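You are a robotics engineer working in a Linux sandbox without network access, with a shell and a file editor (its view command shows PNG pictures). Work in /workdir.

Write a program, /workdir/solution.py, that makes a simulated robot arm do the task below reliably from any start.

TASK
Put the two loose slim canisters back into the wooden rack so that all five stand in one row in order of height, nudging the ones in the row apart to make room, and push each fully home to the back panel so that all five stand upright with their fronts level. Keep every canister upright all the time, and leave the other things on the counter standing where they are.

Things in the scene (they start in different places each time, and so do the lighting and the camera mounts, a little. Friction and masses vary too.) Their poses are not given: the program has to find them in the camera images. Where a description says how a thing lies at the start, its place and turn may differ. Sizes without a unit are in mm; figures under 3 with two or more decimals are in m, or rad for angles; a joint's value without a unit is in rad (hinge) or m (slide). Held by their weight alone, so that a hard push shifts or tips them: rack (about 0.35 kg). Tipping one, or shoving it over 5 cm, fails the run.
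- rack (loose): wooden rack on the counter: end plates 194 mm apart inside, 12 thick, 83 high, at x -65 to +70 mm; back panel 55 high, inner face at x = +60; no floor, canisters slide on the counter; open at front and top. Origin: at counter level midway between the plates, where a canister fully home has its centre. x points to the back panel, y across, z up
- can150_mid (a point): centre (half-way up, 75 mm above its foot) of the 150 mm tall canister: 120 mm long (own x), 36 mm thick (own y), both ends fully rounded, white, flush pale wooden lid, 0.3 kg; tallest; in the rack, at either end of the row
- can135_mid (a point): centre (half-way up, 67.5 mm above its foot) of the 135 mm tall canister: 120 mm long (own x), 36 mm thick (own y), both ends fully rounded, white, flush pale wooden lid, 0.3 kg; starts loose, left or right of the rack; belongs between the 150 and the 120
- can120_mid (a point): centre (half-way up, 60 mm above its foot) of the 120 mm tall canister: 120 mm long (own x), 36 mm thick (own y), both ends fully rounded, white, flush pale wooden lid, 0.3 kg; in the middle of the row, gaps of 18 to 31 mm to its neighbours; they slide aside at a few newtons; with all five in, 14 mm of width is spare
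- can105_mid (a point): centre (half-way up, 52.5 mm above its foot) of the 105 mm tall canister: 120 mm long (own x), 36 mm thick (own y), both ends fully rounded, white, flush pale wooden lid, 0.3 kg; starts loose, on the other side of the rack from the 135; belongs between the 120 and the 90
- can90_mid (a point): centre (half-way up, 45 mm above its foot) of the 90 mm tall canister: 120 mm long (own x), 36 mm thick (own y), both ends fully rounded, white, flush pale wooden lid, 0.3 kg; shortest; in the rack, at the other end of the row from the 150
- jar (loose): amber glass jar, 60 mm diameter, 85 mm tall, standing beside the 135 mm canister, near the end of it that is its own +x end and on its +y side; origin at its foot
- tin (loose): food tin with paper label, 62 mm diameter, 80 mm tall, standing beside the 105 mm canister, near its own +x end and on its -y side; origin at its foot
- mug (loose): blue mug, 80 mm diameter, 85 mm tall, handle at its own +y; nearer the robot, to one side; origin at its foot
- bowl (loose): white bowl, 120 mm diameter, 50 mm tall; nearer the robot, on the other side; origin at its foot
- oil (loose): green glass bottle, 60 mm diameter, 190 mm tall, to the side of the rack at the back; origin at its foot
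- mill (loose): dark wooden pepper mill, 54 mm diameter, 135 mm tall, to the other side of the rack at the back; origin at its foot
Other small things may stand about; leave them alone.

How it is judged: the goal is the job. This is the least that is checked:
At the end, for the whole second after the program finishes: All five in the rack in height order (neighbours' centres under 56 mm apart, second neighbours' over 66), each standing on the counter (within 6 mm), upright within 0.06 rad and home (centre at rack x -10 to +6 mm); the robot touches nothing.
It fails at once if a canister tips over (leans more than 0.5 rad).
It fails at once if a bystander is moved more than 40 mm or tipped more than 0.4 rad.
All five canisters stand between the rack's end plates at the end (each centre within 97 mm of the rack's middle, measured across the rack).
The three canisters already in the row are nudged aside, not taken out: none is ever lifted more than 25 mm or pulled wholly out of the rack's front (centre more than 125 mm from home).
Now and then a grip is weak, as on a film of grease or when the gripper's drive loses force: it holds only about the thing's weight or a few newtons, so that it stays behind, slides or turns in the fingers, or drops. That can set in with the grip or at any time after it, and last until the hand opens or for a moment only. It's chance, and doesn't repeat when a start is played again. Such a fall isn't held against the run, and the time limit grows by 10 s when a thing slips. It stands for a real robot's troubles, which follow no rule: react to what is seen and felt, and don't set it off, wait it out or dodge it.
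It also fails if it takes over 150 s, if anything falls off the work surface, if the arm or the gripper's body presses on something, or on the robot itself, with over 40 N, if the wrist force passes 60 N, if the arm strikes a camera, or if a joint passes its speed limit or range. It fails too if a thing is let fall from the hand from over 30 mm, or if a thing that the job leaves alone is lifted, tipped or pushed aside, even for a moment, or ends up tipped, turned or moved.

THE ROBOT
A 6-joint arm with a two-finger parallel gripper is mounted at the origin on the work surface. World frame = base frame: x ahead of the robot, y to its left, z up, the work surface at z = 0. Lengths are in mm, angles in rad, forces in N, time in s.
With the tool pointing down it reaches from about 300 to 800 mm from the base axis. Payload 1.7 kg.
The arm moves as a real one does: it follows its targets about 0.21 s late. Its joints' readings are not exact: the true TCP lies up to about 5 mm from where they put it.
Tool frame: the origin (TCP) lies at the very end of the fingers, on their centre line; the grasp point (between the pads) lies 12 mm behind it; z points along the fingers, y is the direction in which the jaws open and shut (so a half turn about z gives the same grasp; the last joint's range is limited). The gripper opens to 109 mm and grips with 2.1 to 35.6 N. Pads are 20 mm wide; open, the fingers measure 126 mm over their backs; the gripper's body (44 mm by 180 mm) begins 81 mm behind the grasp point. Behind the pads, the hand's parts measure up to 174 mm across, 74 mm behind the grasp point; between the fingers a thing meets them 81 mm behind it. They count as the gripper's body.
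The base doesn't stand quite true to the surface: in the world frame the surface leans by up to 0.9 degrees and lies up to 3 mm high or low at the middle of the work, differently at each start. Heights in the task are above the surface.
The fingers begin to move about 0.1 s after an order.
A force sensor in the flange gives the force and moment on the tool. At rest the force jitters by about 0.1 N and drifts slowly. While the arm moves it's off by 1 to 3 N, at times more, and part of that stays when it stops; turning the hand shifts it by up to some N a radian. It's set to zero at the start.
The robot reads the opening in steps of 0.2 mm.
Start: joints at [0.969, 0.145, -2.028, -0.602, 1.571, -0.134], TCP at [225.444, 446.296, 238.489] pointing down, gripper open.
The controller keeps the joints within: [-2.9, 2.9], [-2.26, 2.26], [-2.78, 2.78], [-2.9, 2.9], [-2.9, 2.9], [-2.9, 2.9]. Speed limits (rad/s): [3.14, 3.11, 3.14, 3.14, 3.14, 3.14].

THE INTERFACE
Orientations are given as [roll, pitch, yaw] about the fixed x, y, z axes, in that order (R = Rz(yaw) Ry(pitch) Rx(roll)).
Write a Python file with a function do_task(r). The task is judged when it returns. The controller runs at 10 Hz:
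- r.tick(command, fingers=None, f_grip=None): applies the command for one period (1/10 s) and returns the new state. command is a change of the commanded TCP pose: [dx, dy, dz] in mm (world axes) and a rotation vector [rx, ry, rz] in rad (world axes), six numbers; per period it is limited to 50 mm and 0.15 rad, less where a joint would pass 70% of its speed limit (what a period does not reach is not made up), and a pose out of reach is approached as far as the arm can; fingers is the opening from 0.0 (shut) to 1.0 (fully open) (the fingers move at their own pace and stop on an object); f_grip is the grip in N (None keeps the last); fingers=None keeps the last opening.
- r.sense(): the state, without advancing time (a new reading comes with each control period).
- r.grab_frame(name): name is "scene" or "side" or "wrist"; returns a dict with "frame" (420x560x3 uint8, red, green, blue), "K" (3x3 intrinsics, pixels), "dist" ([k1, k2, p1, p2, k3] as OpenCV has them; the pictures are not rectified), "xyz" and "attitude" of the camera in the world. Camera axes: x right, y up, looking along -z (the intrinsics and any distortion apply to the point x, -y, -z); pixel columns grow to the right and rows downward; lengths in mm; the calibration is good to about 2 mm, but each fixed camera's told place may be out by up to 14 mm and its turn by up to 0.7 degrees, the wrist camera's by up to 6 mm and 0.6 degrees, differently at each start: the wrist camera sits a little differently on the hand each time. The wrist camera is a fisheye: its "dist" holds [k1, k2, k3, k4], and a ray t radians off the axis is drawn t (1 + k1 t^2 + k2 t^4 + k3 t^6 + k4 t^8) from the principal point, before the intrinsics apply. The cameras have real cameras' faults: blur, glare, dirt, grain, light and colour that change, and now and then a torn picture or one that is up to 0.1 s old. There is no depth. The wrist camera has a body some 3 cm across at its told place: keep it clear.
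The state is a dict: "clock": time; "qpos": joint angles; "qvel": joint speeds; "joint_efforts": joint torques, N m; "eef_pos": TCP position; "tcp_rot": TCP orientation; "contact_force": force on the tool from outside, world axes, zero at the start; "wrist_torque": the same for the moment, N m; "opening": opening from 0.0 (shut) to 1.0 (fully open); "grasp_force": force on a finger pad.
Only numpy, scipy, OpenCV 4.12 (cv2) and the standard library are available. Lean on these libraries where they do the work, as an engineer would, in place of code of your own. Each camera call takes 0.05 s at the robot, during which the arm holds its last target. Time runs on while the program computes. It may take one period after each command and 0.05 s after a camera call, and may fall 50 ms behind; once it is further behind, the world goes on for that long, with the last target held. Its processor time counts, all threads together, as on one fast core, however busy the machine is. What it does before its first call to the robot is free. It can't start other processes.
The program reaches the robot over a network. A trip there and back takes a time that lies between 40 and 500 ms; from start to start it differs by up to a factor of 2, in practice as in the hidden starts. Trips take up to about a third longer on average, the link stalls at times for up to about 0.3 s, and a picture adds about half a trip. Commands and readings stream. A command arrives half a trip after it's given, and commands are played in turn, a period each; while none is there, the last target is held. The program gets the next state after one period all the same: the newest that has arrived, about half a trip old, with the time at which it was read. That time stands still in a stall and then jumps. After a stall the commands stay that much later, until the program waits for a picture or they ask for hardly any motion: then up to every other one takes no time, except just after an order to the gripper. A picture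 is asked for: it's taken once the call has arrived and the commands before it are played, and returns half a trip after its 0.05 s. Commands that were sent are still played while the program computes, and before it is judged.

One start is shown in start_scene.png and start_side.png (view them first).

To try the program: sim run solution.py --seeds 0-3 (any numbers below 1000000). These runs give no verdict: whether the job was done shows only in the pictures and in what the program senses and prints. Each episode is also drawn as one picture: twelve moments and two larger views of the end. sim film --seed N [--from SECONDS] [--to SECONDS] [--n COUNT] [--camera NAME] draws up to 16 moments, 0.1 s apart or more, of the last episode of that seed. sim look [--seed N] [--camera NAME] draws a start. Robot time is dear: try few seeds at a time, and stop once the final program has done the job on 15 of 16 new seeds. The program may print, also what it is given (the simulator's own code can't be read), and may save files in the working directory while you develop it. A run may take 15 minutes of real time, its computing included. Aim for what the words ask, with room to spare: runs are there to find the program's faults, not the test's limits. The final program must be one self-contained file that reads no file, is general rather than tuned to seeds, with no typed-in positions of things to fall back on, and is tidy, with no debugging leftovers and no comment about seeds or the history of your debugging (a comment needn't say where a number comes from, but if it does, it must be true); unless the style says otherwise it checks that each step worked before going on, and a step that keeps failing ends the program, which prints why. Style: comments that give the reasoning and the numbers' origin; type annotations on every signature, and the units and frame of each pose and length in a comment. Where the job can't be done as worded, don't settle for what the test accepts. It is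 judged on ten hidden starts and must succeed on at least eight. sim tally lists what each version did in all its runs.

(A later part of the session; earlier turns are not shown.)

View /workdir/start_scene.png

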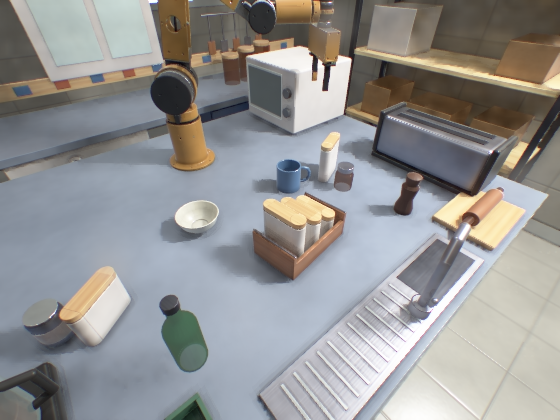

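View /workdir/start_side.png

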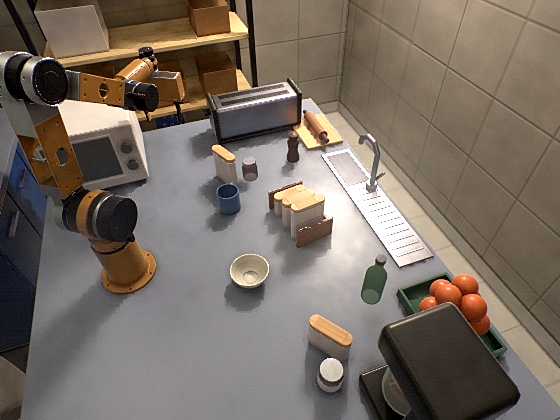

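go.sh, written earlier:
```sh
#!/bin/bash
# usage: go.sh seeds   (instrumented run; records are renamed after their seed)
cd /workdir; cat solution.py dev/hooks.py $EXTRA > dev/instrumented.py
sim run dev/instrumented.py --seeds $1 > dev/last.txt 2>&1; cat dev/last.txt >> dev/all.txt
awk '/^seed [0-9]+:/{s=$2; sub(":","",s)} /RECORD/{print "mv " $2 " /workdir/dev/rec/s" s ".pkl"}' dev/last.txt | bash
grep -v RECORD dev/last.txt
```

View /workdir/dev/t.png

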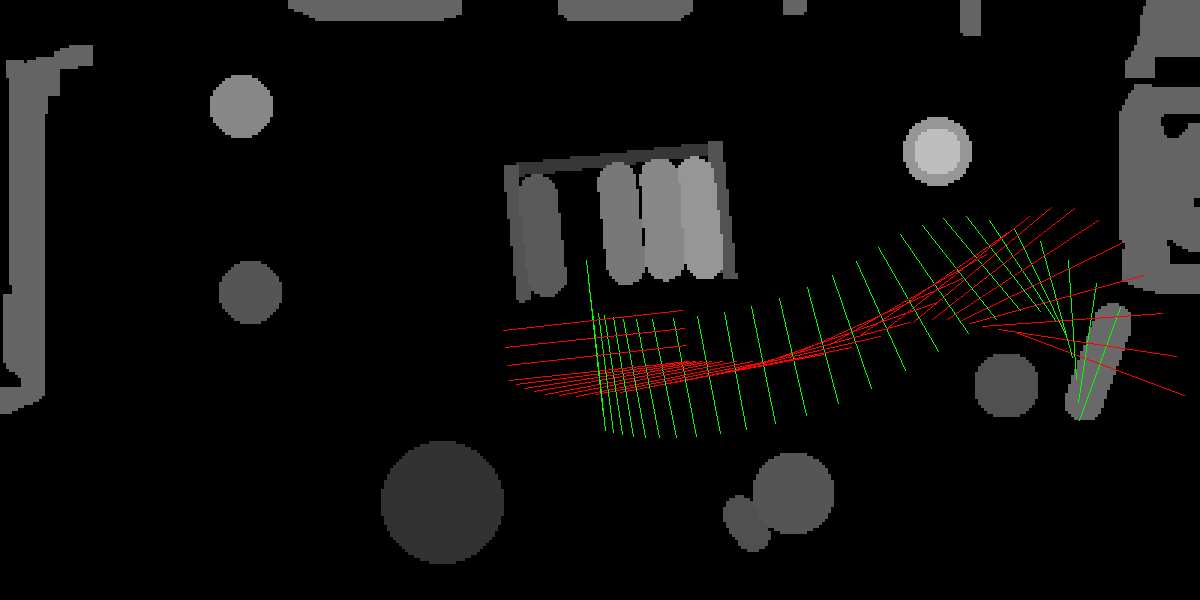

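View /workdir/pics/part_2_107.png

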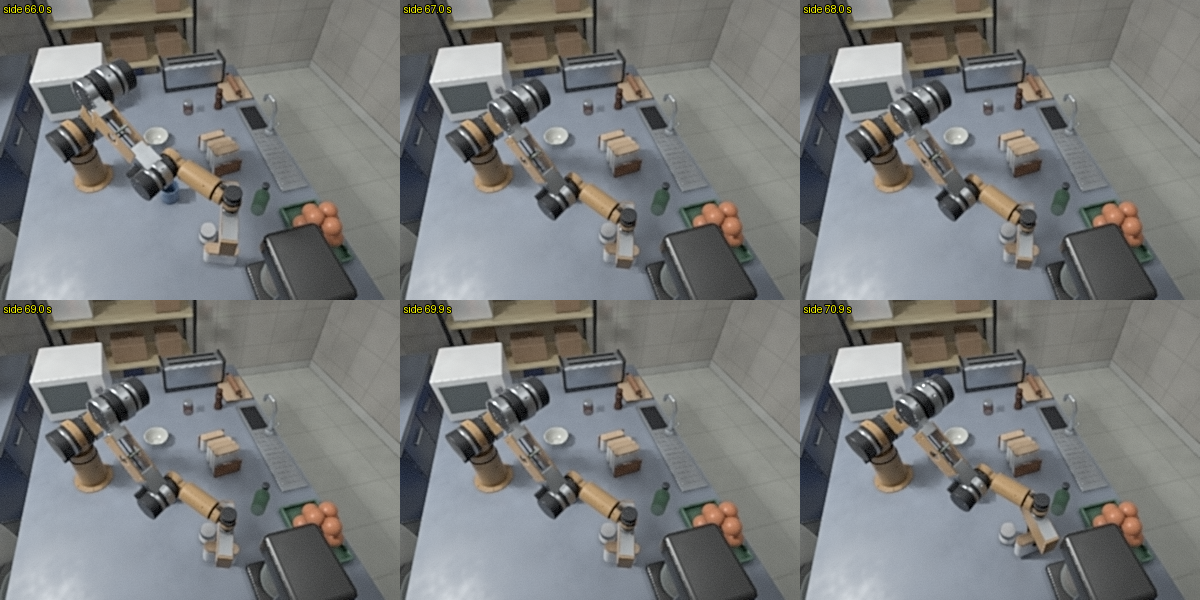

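```bash
cd /workdir && sed -n 285,445p solution.py
```

```bash
cd /workdir && sed -n 988,1032p solution.py; cat dev/tq.py; cat dev/ts.py; ls dev dev/rec; cat dev/go.sh dev/hooks.py
```

```text
            # the division makes faint and strong edges count alike, but not the grain.
            edges = edges + np.array([xx - yy, 2 * xy]) * weight / (xx + yy + 0.004)
            total = total + weight
        x, y = KERNEL_OFFSETS[..., 0], KERNEL_OFFSETS[..., 1]
        ring = np.exp(-((np.hypot(x, y) - radius) / 3) ** 2)
        angle = 2 * np.arctan2(y, x)
        return sum(cv2.filter2D(part / total, -1, ring * wave(angle) / ring.sum())
                   for part, wave in zip(edges, (np.cos, np.sin)))

    def column_scores(self, tints: Sequence[Array]) -> Array:
        """Per cell, how fully a tall, slim thing standing there has a tint, from foot to shoulder."""
        images = [np.clip(tint * 3, 0, 1) for tint in tints]
        column = np.min([self.mean(images, height) for height in (25, 70, 115)], 0)
        return cv2.GaussianBlur(column, (0, 0), 4) - cv2.GaussianBlur(column, (0, 0), 12)


def best_cell(scores: Array, allowed: Array) -> tuple[int, ...]:
    """Index of the best allowed cell of a map, or of a stack of maps."""
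    return np.unravel_index(np.argmax(np.where(allowed, scores, -np.inf)), scores.shape)


def best_spot(scores: Array, yaws: Array, allowed: Array) -> tuple[float, Array]:
    """The best score in a stack of maps, one for each yaw, and the spot that has it."""
    index = best_cell(scores, allowed)
    return scores[index], np.append(GRID[index[1:]], yaws[index[0]])


def distance_map(centre: Array) -> Array:
    """Every cell's distance (mm) from a point of the counter."""
    return np.linalg.norm(GRID - centre[:2], axis=-1)


def find_row(overhead: Overhead) -> dict[int, Thing]:
    """The three canisters in the rack, to a few mm: three parallel lids of falling height."""
    yaws = np.arange(-0.8, 0.81, 0.1)  # the rack's open front faces the robot, roughly
    pitch = 2 * RADIUS + (18 + 31) / 2  # between centres, give or take 7 mm
    maps = {height: overhead.lid_scores(height, yaws, 1.0) for height in IN_ROW}

    def abreast(height: int, across: float) -> Array:
        """Per yaw and cell, the best score for a lid about `across` mm to the cell's left."""
        return np.array([cv2.warpAffine(
            cv2.dilate(scores, np.ones((5, 5), np.uint8)),
            np.array([[1, 0, -across * np.cos(yaw) / CELL], [0, 1, across * np.sin(yaw) / CELL]]),
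            scores.shape[::-1]) for scores, yaw in zip(maps[height], yaws)])

    rows = {across: best_spot(maps[120] + abreast(150, across) + abreast(90, -across), yaws,
                              IN_REACH) for across in (pitch, -pitch)}
    across = max(rows, key=lambda key: rows[key][0])
    middle = rows[across][1]
    return {height: make_canister(height, best_spot(
        maps[height], yaws, distance_map(spot_in(middle, 0, across * place)) < 12)[1])
        for height, place in zip(IN_ROW, (1, 0, -1))}


def find_rack(views: Sequence[View], row: dict[int, Thing], calibration: Calibration) -> Thing:
    """The rack about a row that has been fitted: where its outline has the most wood inside."""
    middle = np.mean([canister.spot for canister in row.values()], 0)

    def contrast(rack: Thing) -> float:
        total = 0.0
        for view in views:
            eye = view.eye(calibration)
            points, directions = seen_outline(rack, row.values(), eye)
            normals = np.cross(directions, [0, 0, 1])
            eye = np.linalg.inv(placement(rack.spot)) @ eye
            if len(points):
                inner, outer = sample(view.wood, view.project(
                    eye, np.array([points - 3 * normals, points + 3 * normals])))
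                total += np.clip(inner - outer, -0.2, 0.2).sum()
        return total

    # The row leaves at most 50 mm free at one end, so the rack's middle is within 25 of its own.
    rack = max((make_rack(spot_in(middle, 0, y)) for y in range(-27, 28, 3)), key=contrast)
    return max((make_rack(spot_in(rack.spot, x)) for x in range(-6, 25, 3)), key=contrast)


def find_loose(overhead: Overhead, rack: Thing) -> dict[int, Thing]:
    """The two loose canisters, to a few mm: one on either side of the rack."""
    maps = {height: overhead.lid_scores(height, ANY_YAW, 2.0) for height in LOOSE}
    in_rack = turn(GRID - rack.spot[:2], -rack.spot[2])
    clear = IN_REACH & (box_distance(in_rack, 70, 109) > RADIUS)
    choices = [{height: best_spot(maps[height], ANY_YAW,
                                  clear & (side * (GRID[..., 1] - rack.spot[1]) > 0))
                for height, side in zip(LOOSE, sides)} for sides in ((1, -1), (-1, 1))]
    choice = max(choices, key=lambda found: sum(score for score, _ in found.values()))
    return {height: make_canister(height, spot) for height, (_, spot) in choice.items()}


def height_map(things: Iterable[Thing]) -> Array:
    """Per cell, the top (mm) of whichever of `things` stands there; 0 on bare counter."""
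    tops = np.zeros(GRID.shape[:2], np.uint8)
    for thing in things:
        local = turn(GRID - thing.spot[:2], -thing.spot[2])
        for x, y, half_x, half_y, radius, top in thing.solids:
            tops[box_distance(local - [x, y], half_x, half_y) <= radius + CELL / 2] = top
    return tops


def find_bystanders(overhead: Overhead, canisters: dict[int, Thing], rack: Thing) -> Array:
    """Height map (mm) of the six listed bystanders. Each has to score about half of the least
    that it was seen to score in poor light."""
    empty = height_map([rack, *canisters.values()]) == 0
    tops = np.zeros(GRID.shape[:2], np.uint8)

    def paint(centre: Array, radius: float, top: int) -> None:
        np.maximum(tops, top, out=tops, where=distance_map(centre) <= radius + CELL / 2)

    def take(name: str, scores: Array, least: float, allowed: Array, radius: float,
             top: int) -> Array:
        room = cv2.distanceTransform((empty & (tops == 0)).astype(np.uint8), cv2.DIST_L2, 5) * CELL
        cell = best_cell(scores, allowed & (room > radius - 10))
        if scores[cell] < least:
            raise StepFailed(f"cannot find the {name}, so no way round it is safe")
        paint(GRID[cell], radius, top)
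        return GRID[cell]

    nearer = GRID[..., 0] < rack.spot[0]
    take("bowl", overhead.rim_scores(60, 50), 0.28, nearer, 60, 50)
    mug = take("mug", overhead.rim_scores(39, 85), 0.25, nearer, 40, 85)
    take("jar", overhead.rim_scores(28, 85), 0.15, distance_map(canisters[135].spot) < 125, 30, 85)
    take("tin", overhead.rim_scores(30, 80), 0.2, distance_map(canisters[105].spot) < 125, 31, 80)

    # The handle is a narrow blue streak just outside the mug, whose own smear is broad.
    # Every streak that could be it is kept clear of.
    tints = [view.tint() for view in overhead.views]
    blue = overhead.mean([tint[..., 2] - tint[..., 0] for tint in tints], 68)
    streaks = cv2.GaussianBlur(cv2.morphologyEx(blue, cv2.MORPH_TOPHAT, np.ones((7, 7))), (0, 0), 2)
    ring = abs(distance_map(mug) - 58) < CELL / 2
    for handle in GRID[ring & (streaks >= 0.6 * streaks[ring].max())]:
        paint(handle, 14, 80)

    # Bottle and mill stand on opposite sides, which tells them from green and brown fittings.
    green = overhead.column_scores([2 * t[..., 1] - t[..., 0] - t[..., 2] for t in tints])
    brown = overhead.column_scores([(t[..., 0] - t[..., 1]) * (view.darkness > -1)
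                                    for t, view in zip(tints, overhead.views)])
    sides = [IN_REACH & (side * (GRID[..., 1] - rack.spot[1]) > 130) for side in (1, -1)]
    oil_side, mill_side = max(sides, sides[::-1],
                              key=lambda pair: green[pair[0]].max() + brown[pair[1]].max())
    paint(take("oil bottle", green, 0.14, oil_side, 33, 150), 22, 190)  # body, then neck
    take("pepper mill", brown, 0.1, mill_side, 30, 135)
    return tops


def find_strays(overhead: Overhead, known: Array) -> Array:
    """Cells (a boolean map) with something unlisted on them: where every good view has edges
    that are sharper than a shadow's and that the height map `known` does not explain."""
    cells, tops = GRID[::2, ::2][known[::2, ::2] > 0], known[::2, ::2][known[::2, ::2] > 0]
    volume = np.vstack([np.column_stack([cells, tops * share]) for share in np.linspace(0, 1, 12)])
    images = []
    for view, eye in zip(overhead.views, overhead.eyes):
        logs = np.log(view.colour + 15)
        dx, dy = (cv2.Sobel(logs, -1, *order, scale=0.125) for order in ((1, 0), (0, 1)))
        edges = np.sqrt(dx * dx + dy * dy).max(2)
        explained = np.zeros(edges.shape, np.uint8)
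        columns, rows = np.round(view.project(eye, volume)).astype(int).T
        explained[rows.clip(0, edges.shape[0] - 1), columns.clip(0, edges.shape[1] - 1)] = 1
        edges[cv2.dilate(explained, np.ones((15, 15))) > 0] = 0
        images.append(cv2.dilate(edges, np.ones((9, 9))))
    strays = (overhead.least(images, 25) > 0.09).astype(np.uint8)
    return cv2.morphologyEx(strays, cv2.MORPH_OPEN, np.ones((6, 6))) > 0
```

```text
        self.rack = find_rack(views, row, calibration)
        self.canisters = row | find_loose(Overhead(views, calibration), self.rack)
        fit(views, self.things, self.things, calibration, (6, 3, 2), calibrate=True)
        if min(thing.support for thing in self.things) < FAIR_SUPPORT:
            raise StepFailed("the rack and the five canisters were not all found")
        if calibration.counter[2, 2] < np.cos(0.025):  # the counter leans by 0.016 rad at most
            raise StepFailed("the canisters' heights do not agree with a level counter")
        overhead = Overhead(views, calibration)
        self.bystanders = find_bystanders(overhead, self.canisters, self.rack)
        known = np.maximum(self.bystanders, height_map(self.things))
        self.strays = find_strays(overhead, known) * STRAY_TOP

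    @property
    def things(self) -> list[Thing]:
        return [self.rack, *self.canisters.values()]

    def measure(self, view: View, heights: Sequence[int]) -> bool:
        """Measure canisters in a picture; whether all were made out. One that may not be where it
        was left, say after a slip, is also searched for, and the better fit is kept."""
        wanted = [self.canisters[height] for height in heights]
        expected = {height: self.canisters[height].spot for height in heights}
        row = self.row()

        def refit(canisters: Sequence[Thing], reaches: Sequence[float]) -> None:
            fit([view], canisters, self.things, self.calibration, reaches)
            for canister in canisters:
                x, y, _ = relative(canister.spot, self.rack.spot)
                if abs(y) < RACK_HALF_WIDTH and 5 < x < 70:  # it cannot be in the back panel
                    canister.support = 0.0

        refit(wanted, (7, 3, 2))
        for height in sorted(heights, key=lambda h: self.canisters[h].support):
            canister = self.canisters[height]
            if canister.support < SURE_SUPPORT:
                first = canister.spot, canister.support
                canister.spot = self.search(view, height, expected[height], height in row)
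                refit([canister], (4, 2))
                if canister.support < first[1] + 0.1:  # a find has to be clearly better
                    canister.spot, canister.support = first
                if canister.support < FAIR_SUPPORT:
                    canister.spot = expected[height]
        return min(canister.support for canister in wanted) >= FAIR_SUPPORT

    def search(self, view: View, height: int, near: Array, in_row: bool) -> Array:
        """The spot of the best lid of a height that overlaps no other canister: in the rack and
from vw import *
R=rec(107); poses,behind,z,tops=R['plans'][-1]
print(poses[::12].round(2))
im=cv2.resize(np.dstack([tops]*3).astype(np.uint8),None,fx=3,fy=3,interpolation=0)
px=lambda p:(((p[:2]-GRID[0,0])/CELL*3)[::-1]).astype(int).tolist()
for p in poses[::8]:
    c=p[[0,1,3]]; cv2.line(im,px(spot_in(c,-60)),px(spot_in(c,60)),(0,255,0)); cv2.line(im,px(spot_in(c,0,-90)),px(spot_in(c,0,90)),(0,0,255))
cv2.imwrite('t.png',im[::-1,::-1]); print([s['eef_pos'].round() for c,k,s in R['ticks'][-6:]])
from vw import *
import solution,glob,time
_best=solution.best_cell
def survey(views,label):
    j=Job.__new__(Job); j.calibration=Calibration()
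    try: j.read_scene(views)
    except StepFailed as e: print(label,'FAILED',e)
    c=j.calibration
    print(label,[round(float(t.support),2) for t in j.things],cv2.Rodrigues(c.counter[:3,:3])[0].ravel()[:2].round(4),apply(c.counter,COUNTER_PIVOT)[2].round(1),j.rack.spot.round(2),j.canisters[135].spot.round(),j.canisters[105].spot.round())
    return j
if __name__=='__main__':
  for p in sorted(glob.glob('d2/*')): survey([View(f,CIT,s['opening']*109) for f,s in pickle.load(open(p,'rb'))][:4],p)
  for p in sorted(glob.glob('rec/s*')):
    R=pickle.load(open(p,'rb')); survey([view(R,i) for i in range(5)],p)
dev:
all.txt
d0
d1
d2
go.sh
hooks.py
injA.py
injB.py
inj_base.py
instrumented.py
last.txt
p1_head.py
p2_vision.py
p3_plan.py
p4_motion.py
pl.py
probe0.py
probe1.py
probe2.py
prof
rec
t.png
t1.png
t2.png
t7.py
tc.py
tf.py
tk.py
tl.py
tm.py
tp.py
tplan.py
tq.py
tr.py
tr2.py
ts.py
tv.py
tx.py
util.py
vw.py

dev/rec:
s100.pkl
s101.pkl
s102.pkl
s103.pkl
s104.pkl
s105.pkl
s106.pkl
s107.pkl
s11.pkl
s16.pkl
s21.pkl
s26.pkl
s3.pkl
s31.pkl
s33.pkl
#!/bin/bash
# usage: go.sh seeds   (instrumented run; records are renamed after their seed)
cd /workdir; cat solution.py dev/hooks.py $EXTRA > dev/instrumented.py
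sim run dev/instrumented.py --seeds $1 > dev/last.txt 2>&1; cat dev/last.txt >> dev/all.txt
awk '/^seed [0-9]+:/{s=$2; sub(":","",s)} /RECORD/{print "mv " $2 " /workdir/dev/rec/s" s ".pkl"}' dev/last.txt | bash
grep -v RECORD dev/last.txt

# ---- dev instrumentation
import pickle, time
np.set_printoptions(suppress=True, linewidth=170)
REC = dict(frames=[], ticks=[], fits=[], plans=[])
class Spy:
    def __init__(s, r): s.r = r; s.sum = np.zeros(3)
    def tick(s, c, **k):
        st = s.r.tick(c, **k); s.sum = s.sum + c[:3]; REC['ticks'].append((np.array(c), k, st)); return st
    def sense(s): return s.r.sense()
    def grab_frame(s, n):
        f = s.r.grab_frame(n); REC['frames'].append((f, s.r.sense())); return f
_fit = fit
def fit(views, things, scene, cal, reaches, calibrate=False):
    before = [t.spot.copy() for t in things]
    _fit(views, things, scene, cal, reaches, calibrate)
    REC['fits'].append((len(REC['frames']) - 1, [(t.solids[0][5], t.spot.copy(), t.support) for t in things], cal.mount, cal.counter))
    if not calibrate and (min(t.support for t in things) < .6 or max(np.abs(relative(t.spot, b)[:2]).max() for t, b in zip(things, before)) > 2.2): print('      fit f%d' % (len(REC['frames']) - 1), '; '.join('%d d%s s%.2f' % (t.solids[0][5], (relative(t.spot, b) * [1, 1, 100]).round(1), t.support) for t, b in zip(things, before)))
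    elif len(things) > 3: print('      mount', cv2.Rodrigues(cal.mount[:3,:3])[0].ravel().round(4), cal.mount[:3,3].round(1), 'lean', cv2.Rodrigues(cal.counter[:3,:3])[0].ravel().round(4), apply(cal.counter, COUNTER_PIVOT)[2].round(1), 'rack', things[0].spot.round(2), [round(float(t.support), 2) for t in things])
_plan = Job.plan_carry
def plan_carry(self, height):
    grip, poses, lane = _plan(self, height)
    print('      plan', grip.behind, grip.tcp_z, 'lift', (poses[:, 2].max() - grip.tcp_z).round(), 'end lift', (poses[-2, 2] - grip.tcp_z).round(), 'len', path_lengths(poses).sum().round())
    REC['plans'].append((poses, grip.behind, grip.tcp_z, np.maximum(np.maximum(self.bystanders, self.strays), height_map(self.things))))
    return grip, poses, lane
Job.plan_carry = plan_carry
_fb = find_bystanders
def find_bystanders(overhead, cans, rack):
    global best_cell
    keep = best_cell; sc = []
    def best_cell(scores, allowed):
        c = keep(scores, allowed); sc.append(round(float(scores[c]), 2)); return c
    try: return _fb(overhead, cans, rack)
    finally: best_cell = keep; print('      bystander scores', sc)
_do = do_task
def do_task(r):
    try: _do(Spy(r))
    finally:
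        n = '/workdir/dev/rec/new_%d.pkl' % time.time_ns(); pickle.dump(REC, open(n, 'wb')); print('RECORD', n)
```

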